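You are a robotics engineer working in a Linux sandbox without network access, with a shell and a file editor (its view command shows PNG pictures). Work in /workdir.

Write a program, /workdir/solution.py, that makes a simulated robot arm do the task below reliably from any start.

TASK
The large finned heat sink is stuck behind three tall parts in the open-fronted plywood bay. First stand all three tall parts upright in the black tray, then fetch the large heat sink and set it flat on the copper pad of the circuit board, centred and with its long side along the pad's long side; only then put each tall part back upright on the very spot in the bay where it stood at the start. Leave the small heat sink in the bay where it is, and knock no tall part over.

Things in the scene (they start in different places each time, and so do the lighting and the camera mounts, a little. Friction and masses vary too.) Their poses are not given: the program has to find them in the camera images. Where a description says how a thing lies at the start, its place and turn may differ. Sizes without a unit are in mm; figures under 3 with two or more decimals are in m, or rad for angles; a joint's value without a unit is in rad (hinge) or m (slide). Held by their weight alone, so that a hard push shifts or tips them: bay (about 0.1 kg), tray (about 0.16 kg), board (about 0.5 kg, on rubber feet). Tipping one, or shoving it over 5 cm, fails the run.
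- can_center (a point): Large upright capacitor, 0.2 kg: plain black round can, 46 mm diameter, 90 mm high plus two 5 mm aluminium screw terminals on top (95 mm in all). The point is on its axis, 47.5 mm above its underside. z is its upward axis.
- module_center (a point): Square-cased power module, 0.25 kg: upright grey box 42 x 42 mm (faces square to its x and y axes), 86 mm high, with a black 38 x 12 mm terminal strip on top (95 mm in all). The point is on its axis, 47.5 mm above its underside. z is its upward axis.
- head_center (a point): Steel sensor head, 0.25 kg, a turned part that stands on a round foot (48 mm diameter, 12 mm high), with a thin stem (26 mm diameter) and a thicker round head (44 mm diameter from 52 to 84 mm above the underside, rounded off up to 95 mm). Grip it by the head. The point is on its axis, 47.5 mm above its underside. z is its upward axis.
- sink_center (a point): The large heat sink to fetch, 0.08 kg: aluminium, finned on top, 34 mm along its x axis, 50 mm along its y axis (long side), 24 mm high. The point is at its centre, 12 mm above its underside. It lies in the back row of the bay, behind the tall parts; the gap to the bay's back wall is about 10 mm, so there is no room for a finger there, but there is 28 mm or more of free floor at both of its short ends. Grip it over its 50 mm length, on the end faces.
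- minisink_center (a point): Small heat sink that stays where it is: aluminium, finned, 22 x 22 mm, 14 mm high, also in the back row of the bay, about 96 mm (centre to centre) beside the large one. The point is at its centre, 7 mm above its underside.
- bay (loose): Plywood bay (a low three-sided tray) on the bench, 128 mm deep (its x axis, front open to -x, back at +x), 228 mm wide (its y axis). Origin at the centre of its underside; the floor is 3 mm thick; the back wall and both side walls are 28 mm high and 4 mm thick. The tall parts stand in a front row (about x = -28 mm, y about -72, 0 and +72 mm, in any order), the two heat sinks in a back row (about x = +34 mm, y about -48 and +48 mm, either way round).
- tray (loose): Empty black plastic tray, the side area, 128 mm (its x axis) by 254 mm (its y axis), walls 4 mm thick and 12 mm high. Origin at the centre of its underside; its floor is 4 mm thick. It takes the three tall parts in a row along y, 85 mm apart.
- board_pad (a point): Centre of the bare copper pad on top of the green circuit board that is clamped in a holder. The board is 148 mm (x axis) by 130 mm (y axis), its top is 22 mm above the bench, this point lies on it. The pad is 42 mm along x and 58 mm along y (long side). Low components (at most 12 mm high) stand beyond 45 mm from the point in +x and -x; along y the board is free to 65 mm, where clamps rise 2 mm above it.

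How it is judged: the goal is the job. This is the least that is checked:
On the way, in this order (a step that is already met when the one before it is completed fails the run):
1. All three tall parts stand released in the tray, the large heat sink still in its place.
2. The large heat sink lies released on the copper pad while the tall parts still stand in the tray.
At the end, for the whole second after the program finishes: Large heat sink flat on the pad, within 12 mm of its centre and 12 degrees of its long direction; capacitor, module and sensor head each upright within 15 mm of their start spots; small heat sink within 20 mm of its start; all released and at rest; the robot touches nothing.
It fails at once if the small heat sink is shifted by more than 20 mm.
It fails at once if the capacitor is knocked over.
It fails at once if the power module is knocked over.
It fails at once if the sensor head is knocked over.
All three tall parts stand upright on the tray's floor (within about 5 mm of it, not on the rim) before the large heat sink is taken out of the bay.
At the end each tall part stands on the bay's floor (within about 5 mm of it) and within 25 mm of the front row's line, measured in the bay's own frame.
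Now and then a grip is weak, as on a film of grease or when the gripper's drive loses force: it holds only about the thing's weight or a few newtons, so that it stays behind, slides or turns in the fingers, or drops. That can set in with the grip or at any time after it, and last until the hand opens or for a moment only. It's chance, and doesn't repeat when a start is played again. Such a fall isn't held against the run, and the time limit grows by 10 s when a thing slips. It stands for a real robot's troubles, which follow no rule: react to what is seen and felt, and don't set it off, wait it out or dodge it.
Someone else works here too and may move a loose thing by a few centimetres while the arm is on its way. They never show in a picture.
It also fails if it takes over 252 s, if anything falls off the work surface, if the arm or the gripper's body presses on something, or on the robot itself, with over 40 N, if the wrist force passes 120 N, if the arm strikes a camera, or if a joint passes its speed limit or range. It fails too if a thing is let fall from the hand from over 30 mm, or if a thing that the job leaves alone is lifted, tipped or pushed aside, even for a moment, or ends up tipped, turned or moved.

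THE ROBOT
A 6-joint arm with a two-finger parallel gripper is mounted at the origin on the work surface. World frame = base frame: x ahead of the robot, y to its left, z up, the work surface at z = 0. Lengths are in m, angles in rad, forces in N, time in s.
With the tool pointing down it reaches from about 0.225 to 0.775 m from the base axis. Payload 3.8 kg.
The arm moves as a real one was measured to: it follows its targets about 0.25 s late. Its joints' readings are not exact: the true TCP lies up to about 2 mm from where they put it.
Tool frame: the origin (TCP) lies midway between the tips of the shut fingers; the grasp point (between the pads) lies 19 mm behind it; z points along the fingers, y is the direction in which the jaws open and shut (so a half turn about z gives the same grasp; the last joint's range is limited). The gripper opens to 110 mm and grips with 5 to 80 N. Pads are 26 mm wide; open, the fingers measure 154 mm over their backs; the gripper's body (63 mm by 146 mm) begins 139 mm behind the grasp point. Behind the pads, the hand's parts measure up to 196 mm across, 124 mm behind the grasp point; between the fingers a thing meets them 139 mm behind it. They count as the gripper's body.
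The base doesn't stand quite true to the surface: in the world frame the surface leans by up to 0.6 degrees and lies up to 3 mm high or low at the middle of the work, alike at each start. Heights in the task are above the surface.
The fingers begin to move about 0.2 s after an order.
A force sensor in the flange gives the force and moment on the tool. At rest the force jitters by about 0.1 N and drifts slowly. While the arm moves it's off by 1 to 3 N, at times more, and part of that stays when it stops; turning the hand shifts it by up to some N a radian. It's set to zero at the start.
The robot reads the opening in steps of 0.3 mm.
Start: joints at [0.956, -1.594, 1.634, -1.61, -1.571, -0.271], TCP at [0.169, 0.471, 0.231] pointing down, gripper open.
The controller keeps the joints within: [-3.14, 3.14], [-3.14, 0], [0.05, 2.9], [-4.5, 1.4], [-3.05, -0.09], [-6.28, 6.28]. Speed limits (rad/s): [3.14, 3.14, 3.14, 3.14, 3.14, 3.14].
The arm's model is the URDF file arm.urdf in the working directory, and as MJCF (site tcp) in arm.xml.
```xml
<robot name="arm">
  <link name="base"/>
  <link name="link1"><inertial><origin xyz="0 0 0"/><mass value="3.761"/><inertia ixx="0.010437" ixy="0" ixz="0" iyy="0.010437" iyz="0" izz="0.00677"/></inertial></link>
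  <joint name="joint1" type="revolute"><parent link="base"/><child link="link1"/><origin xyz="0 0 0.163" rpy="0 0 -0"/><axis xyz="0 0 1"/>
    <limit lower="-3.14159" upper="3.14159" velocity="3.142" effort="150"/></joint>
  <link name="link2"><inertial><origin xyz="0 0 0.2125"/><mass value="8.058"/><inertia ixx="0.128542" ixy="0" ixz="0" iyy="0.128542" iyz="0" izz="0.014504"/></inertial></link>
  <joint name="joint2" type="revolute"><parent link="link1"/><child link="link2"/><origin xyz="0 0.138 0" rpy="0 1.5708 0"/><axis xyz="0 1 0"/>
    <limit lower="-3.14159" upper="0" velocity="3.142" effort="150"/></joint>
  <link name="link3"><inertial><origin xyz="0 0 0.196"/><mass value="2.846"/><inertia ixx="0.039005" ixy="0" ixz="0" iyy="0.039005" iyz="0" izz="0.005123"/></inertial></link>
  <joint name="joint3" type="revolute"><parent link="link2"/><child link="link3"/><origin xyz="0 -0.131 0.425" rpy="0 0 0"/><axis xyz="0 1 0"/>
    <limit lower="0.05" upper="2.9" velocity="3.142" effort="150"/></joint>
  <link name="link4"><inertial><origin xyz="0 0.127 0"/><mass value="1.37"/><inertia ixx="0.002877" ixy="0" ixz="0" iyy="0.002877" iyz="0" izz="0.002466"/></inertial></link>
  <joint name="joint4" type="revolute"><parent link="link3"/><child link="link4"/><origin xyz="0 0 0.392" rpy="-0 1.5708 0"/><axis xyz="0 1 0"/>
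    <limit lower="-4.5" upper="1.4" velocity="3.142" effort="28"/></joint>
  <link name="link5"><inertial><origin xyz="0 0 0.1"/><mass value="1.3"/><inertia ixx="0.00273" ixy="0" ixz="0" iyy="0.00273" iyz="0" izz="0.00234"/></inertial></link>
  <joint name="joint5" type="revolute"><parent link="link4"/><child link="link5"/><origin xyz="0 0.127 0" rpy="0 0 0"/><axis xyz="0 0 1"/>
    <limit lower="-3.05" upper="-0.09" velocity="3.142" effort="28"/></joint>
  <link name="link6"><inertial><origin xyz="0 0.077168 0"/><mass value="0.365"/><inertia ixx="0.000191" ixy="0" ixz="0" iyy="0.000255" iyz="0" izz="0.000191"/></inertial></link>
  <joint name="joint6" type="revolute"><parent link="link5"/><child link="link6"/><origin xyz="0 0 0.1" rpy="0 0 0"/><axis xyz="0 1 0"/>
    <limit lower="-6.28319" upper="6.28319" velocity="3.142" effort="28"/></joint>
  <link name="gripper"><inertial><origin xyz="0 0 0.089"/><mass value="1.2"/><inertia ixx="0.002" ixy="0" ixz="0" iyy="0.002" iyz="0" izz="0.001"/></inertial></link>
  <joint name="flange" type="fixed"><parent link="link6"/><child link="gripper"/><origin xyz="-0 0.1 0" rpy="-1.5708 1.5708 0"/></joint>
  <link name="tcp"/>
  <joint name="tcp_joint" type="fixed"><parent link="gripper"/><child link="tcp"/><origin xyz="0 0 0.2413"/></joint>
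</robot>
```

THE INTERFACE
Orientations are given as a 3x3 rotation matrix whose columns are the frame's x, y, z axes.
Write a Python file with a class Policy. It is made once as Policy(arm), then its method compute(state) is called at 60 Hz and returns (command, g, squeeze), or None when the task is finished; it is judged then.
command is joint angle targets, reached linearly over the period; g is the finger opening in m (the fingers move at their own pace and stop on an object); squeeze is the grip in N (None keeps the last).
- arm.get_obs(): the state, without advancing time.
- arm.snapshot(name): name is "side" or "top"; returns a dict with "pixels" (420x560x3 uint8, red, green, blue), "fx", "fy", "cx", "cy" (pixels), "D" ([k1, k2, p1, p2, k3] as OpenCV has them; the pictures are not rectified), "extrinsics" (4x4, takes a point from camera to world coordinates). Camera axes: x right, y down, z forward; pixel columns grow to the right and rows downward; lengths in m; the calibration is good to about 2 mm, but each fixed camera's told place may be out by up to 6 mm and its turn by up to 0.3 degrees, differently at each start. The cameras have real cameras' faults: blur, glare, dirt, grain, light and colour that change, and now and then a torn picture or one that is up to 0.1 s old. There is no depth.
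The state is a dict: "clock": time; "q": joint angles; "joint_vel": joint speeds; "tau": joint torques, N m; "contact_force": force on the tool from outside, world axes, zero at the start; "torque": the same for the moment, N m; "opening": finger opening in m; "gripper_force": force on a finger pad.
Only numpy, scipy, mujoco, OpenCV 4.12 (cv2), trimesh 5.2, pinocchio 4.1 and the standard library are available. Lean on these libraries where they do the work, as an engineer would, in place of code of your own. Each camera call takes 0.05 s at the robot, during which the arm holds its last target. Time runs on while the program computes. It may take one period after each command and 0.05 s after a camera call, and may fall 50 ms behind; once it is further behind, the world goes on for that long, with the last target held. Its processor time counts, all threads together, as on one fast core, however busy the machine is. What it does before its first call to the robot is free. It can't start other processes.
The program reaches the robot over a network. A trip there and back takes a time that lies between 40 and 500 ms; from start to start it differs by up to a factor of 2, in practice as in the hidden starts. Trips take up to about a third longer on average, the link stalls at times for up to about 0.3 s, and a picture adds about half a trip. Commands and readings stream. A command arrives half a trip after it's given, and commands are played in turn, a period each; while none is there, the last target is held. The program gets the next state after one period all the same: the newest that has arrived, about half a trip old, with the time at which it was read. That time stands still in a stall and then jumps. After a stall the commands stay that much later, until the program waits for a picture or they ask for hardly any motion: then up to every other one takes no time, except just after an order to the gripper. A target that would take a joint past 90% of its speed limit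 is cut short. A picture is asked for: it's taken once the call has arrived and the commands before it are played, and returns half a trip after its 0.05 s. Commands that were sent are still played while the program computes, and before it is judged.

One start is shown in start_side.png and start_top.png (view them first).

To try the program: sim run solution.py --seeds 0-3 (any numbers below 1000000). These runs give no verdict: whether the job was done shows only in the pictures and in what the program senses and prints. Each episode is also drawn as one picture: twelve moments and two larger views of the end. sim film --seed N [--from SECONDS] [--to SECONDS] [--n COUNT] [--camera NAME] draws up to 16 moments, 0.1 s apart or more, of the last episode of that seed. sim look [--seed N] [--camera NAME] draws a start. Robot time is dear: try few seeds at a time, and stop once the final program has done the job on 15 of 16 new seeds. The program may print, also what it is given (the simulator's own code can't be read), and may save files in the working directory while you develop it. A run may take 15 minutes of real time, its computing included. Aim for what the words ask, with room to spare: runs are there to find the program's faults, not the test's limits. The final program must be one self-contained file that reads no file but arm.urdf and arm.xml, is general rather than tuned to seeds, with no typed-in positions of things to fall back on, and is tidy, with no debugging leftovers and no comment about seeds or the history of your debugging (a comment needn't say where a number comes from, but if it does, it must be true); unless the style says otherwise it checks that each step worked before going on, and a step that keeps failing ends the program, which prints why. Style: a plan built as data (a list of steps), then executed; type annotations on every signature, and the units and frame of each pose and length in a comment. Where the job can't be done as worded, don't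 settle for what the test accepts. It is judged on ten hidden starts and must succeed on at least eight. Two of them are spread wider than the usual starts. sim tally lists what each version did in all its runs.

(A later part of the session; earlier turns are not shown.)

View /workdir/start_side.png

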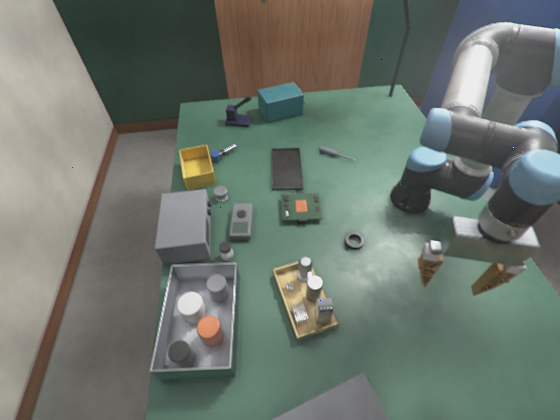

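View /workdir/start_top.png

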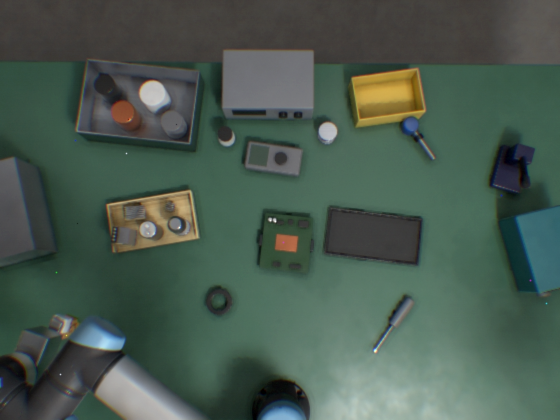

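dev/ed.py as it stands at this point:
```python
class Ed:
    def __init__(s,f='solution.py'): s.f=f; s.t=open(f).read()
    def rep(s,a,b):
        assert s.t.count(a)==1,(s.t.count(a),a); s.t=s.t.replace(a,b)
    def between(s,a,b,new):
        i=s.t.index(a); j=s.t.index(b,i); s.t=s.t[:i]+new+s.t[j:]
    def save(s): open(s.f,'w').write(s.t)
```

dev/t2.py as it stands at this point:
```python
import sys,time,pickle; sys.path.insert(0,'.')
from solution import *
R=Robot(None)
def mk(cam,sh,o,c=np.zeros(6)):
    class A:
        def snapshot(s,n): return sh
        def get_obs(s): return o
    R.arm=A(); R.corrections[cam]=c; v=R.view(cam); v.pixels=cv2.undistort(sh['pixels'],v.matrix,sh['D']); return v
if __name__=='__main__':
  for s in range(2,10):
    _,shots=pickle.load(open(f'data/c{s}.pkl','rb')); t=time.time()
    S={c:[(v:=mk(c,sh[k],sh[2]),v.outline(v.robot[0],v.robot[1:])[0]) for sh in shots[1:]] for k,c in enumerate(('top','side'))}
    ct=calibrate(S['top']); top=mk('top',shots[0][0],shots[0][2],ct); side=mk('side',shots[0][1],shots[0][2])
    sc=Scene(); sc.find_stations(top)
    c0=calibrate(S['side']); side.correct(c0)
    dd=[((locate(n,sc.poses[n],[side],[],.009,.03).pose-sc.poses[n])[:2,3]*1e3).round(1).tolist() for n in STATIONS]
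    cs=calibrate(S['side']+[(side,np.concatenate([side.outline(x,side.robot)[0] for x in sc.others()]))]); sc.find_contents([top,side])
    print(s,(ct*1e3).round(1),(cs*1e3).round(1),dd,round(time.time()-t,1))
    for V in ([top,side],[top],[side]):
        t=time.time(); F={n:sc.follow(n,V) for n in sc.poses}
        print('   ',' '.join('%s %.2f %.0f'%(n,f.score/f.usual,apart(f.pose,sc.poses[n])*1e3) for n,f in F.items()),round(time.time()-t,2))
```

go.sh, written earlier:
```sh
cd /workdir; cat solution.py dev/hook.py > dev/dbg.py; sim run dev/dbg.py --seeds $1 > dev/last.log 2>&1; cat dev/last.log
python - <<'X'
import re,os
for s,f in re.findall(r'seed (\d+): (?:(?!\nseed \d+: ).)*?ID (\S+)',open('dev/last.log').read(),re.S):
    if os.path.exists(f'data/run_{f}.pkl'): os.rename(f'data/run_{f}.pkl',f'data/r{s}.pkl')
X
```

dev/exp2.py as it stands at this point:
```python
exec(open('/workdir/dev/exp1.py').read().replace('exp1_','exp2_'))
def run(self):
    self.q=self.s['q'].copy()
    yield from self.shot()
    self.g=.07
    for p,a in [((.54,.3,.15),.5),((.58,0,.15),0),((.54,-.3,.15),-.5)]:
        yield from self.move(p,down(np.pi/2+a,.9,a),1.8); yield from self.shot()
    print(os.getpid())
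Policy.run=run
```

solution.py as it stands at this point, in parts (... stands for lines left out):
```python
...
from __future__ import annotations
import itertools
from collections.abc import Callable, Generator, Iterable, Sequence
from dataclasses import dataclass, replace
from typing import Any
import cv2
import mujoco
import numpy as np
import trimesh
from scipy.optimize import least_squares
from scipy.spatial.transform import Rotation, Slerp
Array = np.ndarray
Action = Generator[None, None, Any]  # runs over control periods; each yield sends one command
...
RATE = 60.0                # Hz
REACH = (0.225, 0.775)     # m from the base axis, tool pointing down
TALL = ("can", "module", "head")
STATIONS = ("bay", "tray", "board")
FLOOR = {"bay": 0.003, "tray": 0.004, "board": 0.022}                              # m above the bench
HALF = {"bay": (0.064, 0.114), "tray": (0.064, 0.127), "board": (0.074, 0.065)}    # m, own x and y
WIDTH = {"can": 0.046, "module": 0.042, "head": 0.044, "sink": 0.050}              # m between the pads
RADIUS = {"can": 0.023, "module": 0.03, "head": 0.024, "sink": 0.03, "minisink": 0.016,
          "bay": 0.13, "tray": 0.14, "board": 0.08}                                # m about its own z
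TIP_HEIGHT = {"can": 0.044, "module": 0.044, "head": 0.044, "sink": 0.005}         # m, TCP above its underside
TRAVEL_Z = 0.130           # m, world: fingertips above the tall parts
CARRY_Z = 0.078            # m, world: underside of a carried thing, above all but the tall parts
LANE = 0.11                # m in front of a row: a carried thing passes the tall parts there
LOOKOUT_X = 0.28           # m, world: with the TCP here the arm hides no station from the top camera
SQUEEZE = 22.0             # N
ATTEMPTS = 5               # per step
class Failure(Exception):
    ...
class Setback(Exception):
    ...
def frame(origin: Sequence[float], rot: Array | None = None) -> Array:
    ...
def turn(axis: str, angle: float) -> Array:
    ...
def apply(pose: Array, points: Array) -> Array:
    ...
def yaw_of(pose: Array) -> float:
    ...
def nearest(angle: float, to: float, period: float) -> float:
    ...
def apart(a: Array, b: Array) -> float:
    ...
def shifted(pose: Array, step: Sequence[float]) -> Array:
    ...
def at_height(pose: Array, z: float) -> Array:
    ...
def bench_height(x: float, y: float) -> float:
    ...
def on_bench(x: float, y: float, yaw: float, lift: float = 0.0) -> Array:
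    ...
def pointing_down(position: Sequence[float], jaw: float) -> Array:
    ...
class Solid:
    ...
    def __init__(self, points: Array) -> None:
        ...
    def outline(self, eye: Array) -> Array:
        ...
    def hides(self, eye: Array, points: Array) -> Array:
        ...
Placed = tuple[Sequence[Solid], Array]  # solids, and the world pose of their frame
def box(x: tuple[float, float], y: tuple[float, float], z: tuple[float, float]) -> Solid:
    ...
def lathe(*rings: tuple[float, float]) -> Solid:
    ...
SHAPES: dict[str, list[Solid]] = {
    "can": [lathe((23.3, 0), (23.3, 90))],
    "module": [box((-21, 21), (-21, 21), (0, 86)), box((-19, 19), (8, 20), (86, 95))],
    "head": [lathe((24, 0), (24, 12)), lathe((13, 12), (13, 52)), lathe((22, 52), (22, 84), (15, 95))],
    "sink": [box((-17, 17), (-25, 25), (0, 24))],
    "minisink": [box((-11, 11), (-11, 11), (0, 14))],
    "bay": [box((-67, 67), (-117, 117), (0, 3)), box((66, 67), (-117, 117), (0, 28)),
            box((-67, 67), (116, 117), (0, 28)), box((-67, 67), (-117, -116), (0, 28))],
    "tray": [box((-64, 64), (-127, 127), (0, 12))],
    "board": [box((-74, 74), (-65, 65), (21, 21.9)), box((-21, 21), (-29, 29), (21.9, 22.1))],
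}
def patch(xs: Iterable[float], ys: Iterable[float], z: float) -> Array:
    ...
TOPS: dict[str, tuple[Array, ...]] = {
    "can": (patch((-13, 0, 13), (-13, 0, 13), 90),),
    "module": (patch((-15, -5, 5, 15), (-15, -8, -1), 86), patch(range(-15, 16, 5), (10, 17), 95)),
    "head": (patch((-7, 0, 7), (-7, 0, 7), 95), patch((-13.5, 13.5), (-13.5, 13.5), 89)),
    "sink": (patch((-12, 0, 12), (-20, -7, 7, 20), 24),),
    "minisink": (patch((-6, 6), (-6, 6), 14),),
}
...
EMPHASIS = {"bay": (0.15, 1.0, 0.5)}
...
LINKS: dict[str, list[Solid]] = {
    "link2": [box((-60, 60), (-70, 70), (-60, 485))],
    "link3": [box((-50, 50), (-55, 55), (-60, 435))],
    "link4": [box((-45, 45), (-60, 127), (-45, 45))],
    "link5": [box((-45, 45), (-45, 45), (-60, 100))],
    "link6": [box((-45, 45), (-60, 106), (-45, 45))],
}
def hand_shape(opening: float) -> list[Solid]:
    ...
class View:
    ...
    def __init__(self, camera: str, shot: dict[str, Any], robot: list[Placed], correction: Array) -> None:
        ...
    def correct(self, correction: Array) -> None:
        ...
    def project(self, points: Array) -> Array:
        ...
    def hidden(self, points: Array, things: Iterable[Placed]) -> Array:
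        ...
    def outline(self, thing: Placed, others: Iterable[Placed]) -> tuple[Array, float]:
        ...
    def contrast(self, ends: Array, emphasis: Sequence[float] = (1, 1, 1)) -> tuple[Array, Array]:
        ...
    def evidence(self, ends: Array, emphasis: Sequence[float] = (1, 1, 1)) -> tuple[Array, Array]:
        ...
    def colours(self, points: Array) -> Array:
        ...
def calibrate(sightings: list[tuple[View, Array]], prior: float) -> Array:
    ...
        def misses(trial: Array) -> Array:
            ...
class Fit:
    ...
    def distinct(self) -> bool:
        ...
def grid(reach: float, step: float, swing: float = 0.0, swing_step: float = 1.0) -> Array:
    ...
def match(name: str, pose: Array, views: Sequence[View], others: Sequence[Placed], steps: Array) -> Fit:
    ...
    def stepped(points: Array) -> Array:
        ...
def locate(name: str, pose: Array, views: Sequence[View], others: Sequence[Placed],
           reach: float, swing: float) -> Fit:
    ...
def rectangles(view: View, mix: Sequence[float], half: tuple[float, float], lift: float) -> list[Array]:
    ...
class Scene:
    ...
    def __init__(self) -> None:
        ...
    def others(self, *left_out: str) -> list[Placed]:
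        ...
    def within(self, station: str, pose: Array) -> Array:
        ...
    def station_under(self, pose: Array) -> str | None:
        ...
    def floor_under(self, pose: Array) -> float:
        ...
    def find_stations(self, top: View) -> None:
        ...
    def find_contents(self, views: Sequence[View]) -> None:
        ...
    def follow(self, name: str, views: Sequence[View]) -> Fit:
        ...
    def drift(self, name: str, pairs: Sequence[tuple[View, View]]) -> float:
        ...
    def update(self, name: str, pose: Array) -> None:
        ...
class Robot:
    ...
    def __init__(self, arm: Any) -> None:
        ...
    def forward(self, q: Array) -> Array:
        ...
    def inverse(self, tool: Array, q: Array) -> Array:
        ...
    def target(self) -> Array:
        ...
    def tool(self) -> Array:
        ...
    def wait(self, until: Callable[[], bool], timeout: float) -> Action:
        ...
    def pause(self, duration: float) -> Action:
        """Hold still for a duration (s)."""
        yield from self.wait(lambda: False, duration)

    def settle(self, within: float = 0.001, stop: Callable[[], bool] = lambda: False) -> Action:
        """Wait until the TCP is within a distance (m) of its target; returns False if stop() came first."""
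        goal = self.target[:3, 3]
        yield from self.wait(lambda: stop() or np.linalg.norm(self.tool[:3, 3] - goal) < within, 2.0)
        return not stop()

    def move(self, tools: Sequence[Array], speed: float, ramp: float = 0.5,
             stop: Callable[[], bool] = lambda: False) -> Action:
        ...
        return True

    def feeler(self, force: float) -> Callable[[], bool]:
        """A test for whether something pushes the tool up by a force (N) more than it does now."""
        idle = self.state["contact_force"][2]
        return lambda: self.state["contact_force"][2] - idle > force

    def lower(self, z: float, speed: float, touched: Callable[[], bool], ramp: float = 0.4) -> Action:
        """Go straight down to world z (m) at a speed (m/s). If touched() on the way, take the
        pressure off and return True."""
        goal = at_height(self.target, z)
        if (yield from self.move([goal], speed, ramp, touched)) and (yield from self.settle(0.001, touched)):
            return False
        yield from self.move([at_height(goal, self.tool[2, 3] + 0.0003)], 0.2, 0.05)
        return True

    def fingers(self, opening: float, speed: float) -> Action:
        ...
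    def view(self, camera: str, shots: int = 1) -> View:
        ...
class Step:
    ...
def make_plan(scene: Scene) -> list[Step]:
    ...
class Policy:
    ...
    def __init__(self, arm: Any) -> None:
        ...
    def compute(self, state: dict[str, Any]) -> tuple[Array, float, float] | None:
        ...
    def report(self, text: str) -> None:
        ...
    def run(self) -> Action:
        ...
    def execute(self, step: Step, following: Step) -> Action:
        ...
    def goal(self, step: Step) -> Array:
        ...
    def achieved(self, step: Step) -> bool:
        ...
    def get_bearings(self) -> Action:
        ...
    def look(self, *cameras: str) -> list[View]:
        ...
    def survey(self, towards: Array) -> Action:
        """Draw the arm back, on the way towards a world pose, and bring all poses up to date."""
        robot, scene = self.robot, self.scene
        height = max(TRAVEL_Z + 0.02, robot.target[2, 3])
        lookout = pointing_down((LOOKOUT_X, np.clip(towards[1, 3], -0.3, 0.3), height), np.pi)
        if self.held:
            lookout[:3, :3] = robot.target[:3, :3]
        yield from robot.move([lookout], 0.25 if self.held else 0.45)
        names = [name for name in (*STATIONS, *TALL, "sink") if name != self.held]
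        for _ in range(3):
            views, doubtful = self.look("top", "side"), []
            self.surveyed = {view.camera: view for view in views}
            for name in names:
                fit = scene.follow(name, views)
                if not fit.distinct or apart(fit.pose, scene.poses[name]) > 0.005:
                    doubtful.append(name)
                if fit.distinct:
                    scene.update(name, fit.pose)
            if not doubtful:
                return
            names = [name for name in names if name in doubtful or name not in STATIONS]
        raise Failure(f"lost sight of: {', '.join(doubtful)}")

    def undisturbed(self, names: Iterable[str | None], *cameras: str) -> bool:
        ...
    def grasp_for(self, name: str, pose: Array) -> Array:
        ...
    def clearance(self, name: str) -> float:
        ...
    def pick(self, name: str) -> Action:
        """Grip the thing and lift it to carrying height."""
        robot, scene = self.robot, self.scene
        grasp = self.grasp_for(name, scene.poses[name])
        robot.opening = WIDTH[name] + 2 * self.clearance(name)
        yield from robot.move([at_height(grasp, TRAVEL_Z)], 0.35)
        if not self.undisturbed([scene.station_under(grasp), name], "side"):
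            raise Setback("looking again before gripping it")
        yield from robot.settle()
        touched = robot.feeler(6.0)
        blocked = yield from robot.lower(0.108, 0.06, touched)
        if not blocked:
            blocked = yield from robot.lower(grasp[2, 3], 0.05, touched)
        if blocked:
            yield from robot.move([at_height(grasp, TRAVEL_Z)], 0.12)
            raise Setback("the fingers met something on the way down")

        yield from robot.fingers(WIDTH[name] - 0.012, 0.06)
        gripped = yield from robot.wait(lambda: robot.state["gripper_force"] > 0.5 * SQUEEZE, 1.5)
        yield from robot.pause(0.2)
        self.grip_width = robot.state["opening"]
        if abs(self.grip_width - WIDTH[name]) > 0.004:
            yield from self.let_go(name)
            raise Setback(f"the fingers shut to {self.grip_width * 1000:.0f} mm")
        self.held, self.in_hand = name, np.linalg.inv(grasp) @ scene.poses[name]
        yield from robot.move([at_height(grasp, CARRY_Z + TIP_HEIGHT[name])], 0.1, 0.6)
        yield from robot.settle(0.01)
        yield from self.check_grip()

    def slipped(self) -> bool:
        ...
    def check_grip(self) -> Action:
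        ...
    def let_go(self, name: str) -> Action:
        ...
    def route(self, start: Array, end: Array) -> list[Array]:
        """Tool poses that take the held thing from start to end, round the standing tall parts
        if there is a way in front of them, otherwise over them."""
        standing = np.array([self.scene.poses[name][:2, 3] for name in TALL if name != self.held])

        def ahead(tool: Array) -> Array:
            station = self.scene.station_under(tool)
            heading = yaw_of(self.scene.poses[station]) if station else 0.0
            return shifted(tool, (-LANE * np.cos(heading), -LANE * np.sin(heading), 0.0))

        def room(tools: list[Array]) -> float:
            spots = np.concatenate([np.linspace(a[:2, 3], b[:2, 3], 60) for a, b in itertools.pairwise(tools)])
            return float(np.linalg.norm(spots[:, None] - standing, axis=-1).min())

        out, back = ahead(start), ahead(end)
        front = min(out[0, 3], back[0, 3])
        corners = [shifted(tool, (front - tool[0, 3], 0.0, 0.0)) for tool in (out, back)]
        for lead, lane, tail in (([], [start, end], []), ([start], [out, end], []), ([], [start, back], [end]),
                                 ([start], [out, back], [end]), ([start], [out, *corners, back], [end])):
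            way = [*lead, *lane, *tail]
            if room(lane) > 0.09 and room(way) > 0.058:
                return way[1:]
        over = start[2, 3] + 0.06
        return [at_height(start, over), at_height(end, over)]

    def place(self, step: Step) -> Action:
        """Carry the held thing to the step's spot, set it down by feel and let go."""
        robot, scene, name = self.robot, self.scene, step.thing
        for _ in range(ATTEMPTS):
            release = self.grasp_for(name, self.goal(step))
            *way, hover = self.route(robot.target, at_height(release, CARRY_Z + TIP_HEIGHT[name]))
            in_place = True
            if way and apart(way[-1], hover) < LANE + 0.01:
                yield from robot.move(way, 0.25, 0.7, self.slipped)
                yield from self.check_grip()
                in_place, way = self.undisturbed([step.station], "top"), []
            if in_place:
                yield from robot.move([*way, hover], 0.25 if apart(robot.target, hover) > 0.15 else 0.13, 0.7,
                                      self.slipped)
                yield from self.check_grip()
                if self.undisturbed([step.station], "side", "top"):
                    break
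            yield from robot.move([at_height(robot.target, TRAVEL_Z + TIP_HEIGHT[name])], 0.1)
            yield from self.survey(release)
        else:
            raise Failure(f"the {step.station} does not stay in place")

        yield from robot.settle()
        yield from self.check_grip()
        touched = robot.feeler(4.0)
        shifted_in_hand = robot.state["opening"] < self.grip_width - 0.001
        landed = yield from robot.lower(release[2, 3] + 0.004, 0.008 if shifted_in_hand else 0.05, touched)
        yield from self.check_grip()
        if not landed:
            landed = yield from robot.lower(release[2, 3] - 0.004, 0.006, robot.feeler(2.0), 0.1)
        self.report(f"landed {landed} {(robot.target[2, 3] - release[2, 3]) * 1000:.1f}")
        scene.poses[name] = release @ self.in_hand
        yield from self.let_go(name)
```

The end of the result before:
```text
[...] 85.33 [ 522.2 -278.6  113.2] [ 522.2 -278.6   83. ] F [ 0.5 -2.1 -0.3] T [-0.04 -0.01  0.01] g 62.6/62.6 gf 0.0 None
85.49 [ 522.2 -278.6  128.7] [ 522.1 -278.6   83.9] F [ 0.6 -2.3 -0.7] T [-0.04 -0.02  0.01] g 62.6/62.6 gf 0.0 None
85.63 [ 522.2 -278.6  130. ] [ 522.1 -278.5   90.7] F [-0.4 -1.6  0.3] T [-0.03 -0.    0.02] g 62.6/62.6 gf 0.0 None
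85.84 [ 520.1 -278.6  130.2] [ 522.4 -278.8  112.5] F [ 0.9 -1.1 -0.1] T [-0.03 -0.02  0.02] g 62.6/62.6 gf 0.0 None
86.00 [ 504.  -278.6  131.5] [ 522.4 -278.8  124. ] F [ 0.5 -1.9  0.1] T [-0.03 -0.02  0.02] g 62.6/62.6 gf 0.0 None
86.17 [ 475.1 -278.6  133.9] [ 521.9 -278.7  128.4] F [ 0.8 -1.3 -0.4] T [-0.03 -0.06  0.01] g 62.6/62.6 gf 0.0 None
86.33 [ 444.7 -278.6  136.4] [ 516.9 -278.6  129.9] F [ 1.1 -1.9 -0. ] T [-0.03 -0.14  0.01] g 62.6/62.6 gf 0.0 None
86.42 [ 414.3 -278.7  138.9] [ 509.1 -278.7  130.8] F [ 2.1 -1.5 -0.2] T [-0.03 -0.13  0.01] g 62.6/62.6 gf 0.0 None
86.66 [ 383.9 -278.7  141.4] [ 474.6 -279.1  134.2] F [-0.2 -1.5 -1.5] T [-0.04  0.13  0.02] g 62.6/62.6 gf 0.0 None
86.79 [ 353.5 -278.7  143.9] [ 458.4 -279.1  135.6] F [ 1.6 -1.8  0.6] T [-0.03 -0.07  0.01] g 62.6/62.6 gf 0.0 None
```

```bash
cd /workdir; python - <<'E'
import sys; sys.path.insert(0,'dev')
from ed import Ed
e=Ed(); rep,between=e.rep,e.between
rep("front = min(out[0, 3], back[0, 3])","front = min(out[0, 3], back[0, 3], standing[:, 0].min() - LANE)")
rep("room(lane) > 0.09","room(lane) > 0.085")
between('''        yield from robot.settle()
        touched = robot.feeler(6.0)''','''        if blocked:''','''        touched, blocked = robot.feeler(7.0), False
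        if name == "sink":  # the gaps are narrow: try them a little way first
            blocked = yield from robot.lower(scene.poses[name][2, 3] + 0.020, 0.11, touched)
        blocked = blocked or (yield from robot.lower(grasp[2, 3], 0.08, touched))
''')
rep('''(yield from self.settle(0.001, touched))''','''(yield from self.settle(within, touched))''')
rep('''touched: Callable[[], bool], ramp: float = 0.4) -> Action:
        """Go straight down to world z (m) at a speed (m/s). If touched() on the way, take the
        pressure off and return True."""''','''touched: Callable[[], bool], ramp: float = 0.4,
              within: float = 0.001) -> Action:
        """Go straight down to within a distance (m) of world z (m) at a speed (m/s). If touched()
        on the way, take the pressure off and return True."""''')
rep('''robot.lower(grasp[2, 3], 0.08, touched))''','''robot.lower(grasp[2, 3], 0.08, touched, within=0.003))''')
rep('WIDTH[name] - 0.012, 0.06)','WIDTH[name] - 0.012, 0.08)')
rep('''        yield from robot.pause(0.2)
        self.grip''','''        yield from robot.pause(0.1)
        self.grip''')
rep("        gripped = yield from","        yield from")
rep('''        yield from robot.settle()
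        yield from self.check_grip()
        touched = robot.feeler(4.0)''','''        yield from self.check_grip()
        touched = robot.feeler(4.5)''')
rep("robot.lower(release[2, 3] + 0.004, 0.008 if shifted_in_hand else 0.05, touched)","robot.lower(release[2, 3] - 0.001, 0.008 if shifted_in_hand else 0.06, touched, 0.8, 0.0004)")
rep("release[2, 3] - 0.004, 0.006, robot.feeler(2.0), 0.1)","release[2, 3] - 0.005, 0.005, touched, 0.1)")
rep("yield from robot.move([lookout], 0.25 if self.held else 0.45)","yield from robot.move([lookout], 0.25 if self.held else 0.5)")
e.save()
E
python - <<'E'
import sys; sys.path.insert(0,'/workdir/dev')
import os; os.chdir('/workdir')
from t2 import *
log,_,_=pickle.load(open('data/r2.pkl','rb'))
F=np.array([[l[0]['clock'],l[0]['contact_force'][2]] for l in log]); print(F[np.argmax(F[:,1])])
E
time bash dev/go.sh 4-11
```

```text
[106.6         46.71647883]
seed 4: ran (153.34 s, 2.52 s of it while the program computed)
  peaks (forces smoothed over 0.04 s; joint_speed as a share of its limit): {'wrist_N': 13.52, 'joint_speed': 0.56}
  printed:
    ID 1799222203_24490
    [ 29.5 s] landed True -0.3
    [ 34.2 s] module is on the tray, seen 2.6 mm from its spot
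    [ 49.4 s] landed True 0.1
    [ 53.8 s] head is on the tray, seen 2.5 mm from its spot
    [ 68.0 s] landed True 0.4
    [ 72.3 s] can is on the tray, seen 2.0 mm from its spot
    [ 86.1 s] landed True -0.2
    [ 90.8 s] sink is on the board, seen 2.5 mm from its spot
    [103.3 s] landed True 0.4
    [107.7 s] can is on the bay, seen 2.9 mm from its spot
    [122.8 s] landed True 0.5
    [128.8 s] head is on the bay, seen 2.4 mm from its spot
    [130.2 s] seems to have been moved: module
    [130.2 s] module: looking again before gripping it
    [147.8 s] landed True 0.6
    [151.5 s] module is on the bay, seen 3.0 mm from its spot
    [151.5 s] done
seed 5: ran (148.28 s, 2.63 s of it while the program computed)
  peaks (forces smoothed over 0.04 s; joint_speed as a share of its limit): {'wrist_N': 15.83, 'joint_speed': 0.56}
  printed:
    ID 1799222204_24491
    [ 27.0 s] landed True 0.4
    [ 31.0 s] module is on the tray, seen 5.5 mm from its spot
    [ 45.3 s] landed True 1.0
    [ 50.9 s] can is on the tray, seen 3.2 mm from its spot
    [ 65.9 s] landed True 1.4
    [ 70.3 s] head is on the tray, seen 2.5 mm from its spot
    [ 83.9 s] landed True 0.2
    [ 90.1 s] sink is on the board, seen 5.4 mm from its spot
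    [105.8 s] landed True -0.6
    [110.1 s] head is on the bay, seen 1.0 mm from its spot
    [124.6 s] landed True -0.3
    [128.7 s] can is on the bay, seen 2.8 mm from its spot
    [142.4 s] landed True -0.1
    [146.4 s] module is on the bay, seen 2.9 mm from its spot
    [146.4 s] done
seed 6: ran (146.27 s, 2.23 s of it while the program computed)
  peaks (forces smoothed over 0.04 s; joint_speed as a share of its limit): {'wrist_N': 17.76, 'joint_speed': 0.56}
  printed:
    ID 1799222203_24494
    [ 26.6 s] landed True 0.3
    [ 30.8 s] can is on the tray, seen 1.1 mm from its spot
    [ 45.6 s] landed True 0.8
    [ 50.1 s] head is on the tray, seen 2.5 mm from its spot
    [ 65.0 s] landed True 1.3
    [ 69.4 s] module is on the tray, seen 1.3 mm from its spot
    [ 83.0 s] landed True 0.7
    [ 87.8 s] sink is on the board, seen 2.1 mm from its spot
    [103.4 s] landed True -0.4
    [107.9 s] module is on the bay, seen 2.5 mm from its spot
    [122.6 s] landed True -0.2
    [126.7 s] head is on the bay, seen 1.8 mm from its spot
    [140.4 s] landed True 0.0
    [144.3 s] can is on the bay, seen 2.8 mm from its spot
    [144.3 s] done
seed 7: ran (134.38 s, 2.42 s of it while the program computed)
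  peaks (forces smoothed over 0.04 s; joint_speed as a share of its limit): {'wrist_N': 13.62, 'joint_speed': 0.7}
  printed:
    ID 1799222203_24492
    [ 27.2 s] landed True 0.6
    [ 31.1 s] can is on the tray, seen 3.0 mm from its spot
    [ 44.7 s] landed True 0.7
    [ 48.4 s] head is on the tray, seen 4.3 mm from its spot
    [ 60.9 s] landed True 0.8
    [ 64.6 s] module is on the tray, seen 2.2 mm from its spot
    [ 77.1 s] landed True 0.2
    [ 81.7 s] sink is on the board, seen 0.7 mm from its spot
    [ 93.8 s] landed True 0.1
    [ 97.5 s] module is on the bay, seen 1.3 mm from its spot
    [111.0 s] landed True -0.1
    [114.7 s] head is on the bay, seen 2.6 mm from its spot
    [129.2 s] landed True -0.4
    [132.7 s] can is on the bay, seen 0.9 mm from its spot
    [132.7 s] done
seed 8: ran (143.85 s, 3.27 s of it while the program computed)
  peaks (forces smoothed over 0.04 s; joint_speed as a share of its limit): {'wrist_N': 17.38, 'joint_speed': 0.56}; upsets: ['tray was moved 16 mm at 11.7 s']
  printed:
    ID 1799222372_1238
    [ 29.3 s] landed True -0.2
    [ 33.4 s] head is on the tray, seen 1.0 mm from its spot
    [ 47.1 s] landed True 0.1
    [ 52.1 s] module is on the tray, seen 5.5 mm from its spot
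    [ 64.9 s] landed True 0.5
    [ 68.7 s] can is on the tray, seen 1.3 mm from its spot
    [ 85.2 s] landed True 0.9
    [ 90.0 s] sink is on the board, seen 1.1 mm from its spot
    [102.3 s] landed True 0.4
    [106.1 s] can is on the bay, seen 2.8 mm from its spot
    [120.0 s] landed True 0.5
    [124.1 s] module is on the bay, seen 2.1 mm from its spot
    [138.4 s] landed True 0.7
    [141.9 s] head is on the bay, seen 0.7 mm from its spot
    [141.9 s] done
seed 9: ran (134.82 s, 2.47 s of it while the program computed)
  peaks (forces smoothed over 0.04 s; joint_speed as a share of its limit): {'wrist_N': 16.4, 'joint_speed': 0.67}; upsets: ['tray was moved 22 mm at 7.3 s']
  printed:
    ID 1799222384_2295
    [ 27.8 s] landed True 0.7
    [ 31.8 s] can is on the tray, seen 0.9 mm from its spot
    [ 45.2 s] landed True 0.8
    [ 49.0 s] head is on the tray, seen 2.5 mm from its spot
    [ 61.5 s] landed True 0.8
    [ 65.2 s] module is on the tray, seen 1.1 mm from its spot
    [ 77.3 s] landed True 0.7
    [ 82.1 s] sink is on the board, seen 1.4 mm from its spot
    [ 94.2 s] landed True 0.0
    [ 97.9 s] module is on the bay, seen 0.5 mm from its spot
    [111.4 s] landed True -0.2
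    [115.2 s] head is on the bay, seen 2.2 mm from its spot
    [129.7 s] landed True -0.3
    [133.2 s] can is on the bay, seen 1.8 mm from its spot
    [133.2 s] done
seed 10: ran (140.47 s, 2.27 s of it while the program computed)
  peaks (forces smoothed over 0.04 s; joint_speed as a share of its limit): {'wrist_N': 38.33, 'joint_speed': 0.75}
  printed:
    ID 1799222397_3143
    [ 28.5 s] landed True 0.9
    [ 32.9 s] can is on the tray, seen 2.5 mm from its spot
    [ 46.9 s] landed True 0.8
    [ 50.9 s] module is on the tray, seen 2.9 mm from its spot
    [ 64.0 s] landed True 0.9
    [ 67.8 s] head is on the tray, seen 1.8 mm from its spot
    [ 81.2 s] landed True 3.8
    [ 85.9 s] sink is on the board, seen 1.8 mm from its spot
    [ 97.5 s] landed True -0.1
    [101.3 s] head is on the bay, seen 1.6 mm from its spot
    [115.6 s] landed True -0.3
    [119.5 s] module is on the bay, seen 1.4 mm from its spot
    [135.0 s] landed True -0.5
    [138.7 s] can is on the bay, seen 2.9 mm from its spot
    [138.7 s] done
seed 11: ran (151.04 s, 2.55 s of it while the program computed)
  peaks (forces smoothed over 0.04 s; joint_speed as a share of its limit): {'wrist_N': 13.69, 'joint_speed': 0.51}
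  printed:
    ID 1799222402_3516
    [ 30.4 s] landed True -0.4
    [ 34.7 s] head is on the tray, seen 1.0 mm from its spot
    [ 49.7 s] landed True 0.1
    [ 53.9 s] can is on the tray, seen 1.8 mm from its spot
    [ 67.2 s] landed True 0.6
    [ 71.5 s] module is on the tray, seen 1.3 mm from its spot
    [ 86.9 s] landed True -0.3
    [ 91.8 s] sink is on the board, seen 1.6 mm from its spot
    [103.7 s] landed True 0.2
    [110.1 s] module is on the bay, seen 1.4 mm from its spot
    [125.2 s] landed True 0.5
    [129.5 s] can is on the bay, seen 2.0 mm from its spot
    [145.3 s] landed True 0.7
    [149.3 s] head is on the bay, seen 2.0 mm from its spot
    [149.3 s] done
seed 4 drawn, picture: /workdir/pics/film_38_4.png
seed 5 drawn, picture: /workdir/pics/film_38_5.png
seed 6 drawn, picture: /workdir/pics/film_38_6.png
seed 7 drawn, picture: /workdir/pics/film_38_7.png
seed 8 drawn, picture: /workdir/pics/film_38_8.png
seed 9 drawn, picture: /workdir/pics/film_38_9.png
seed 10 drawn, picture: /workdir/pics/film_38_10.png
seed 11 drawn, picture: /workdir/pics/film_38_11.png
8 run

real	6m42.607s
user	0m0.062s
sys	0m0.008s
```

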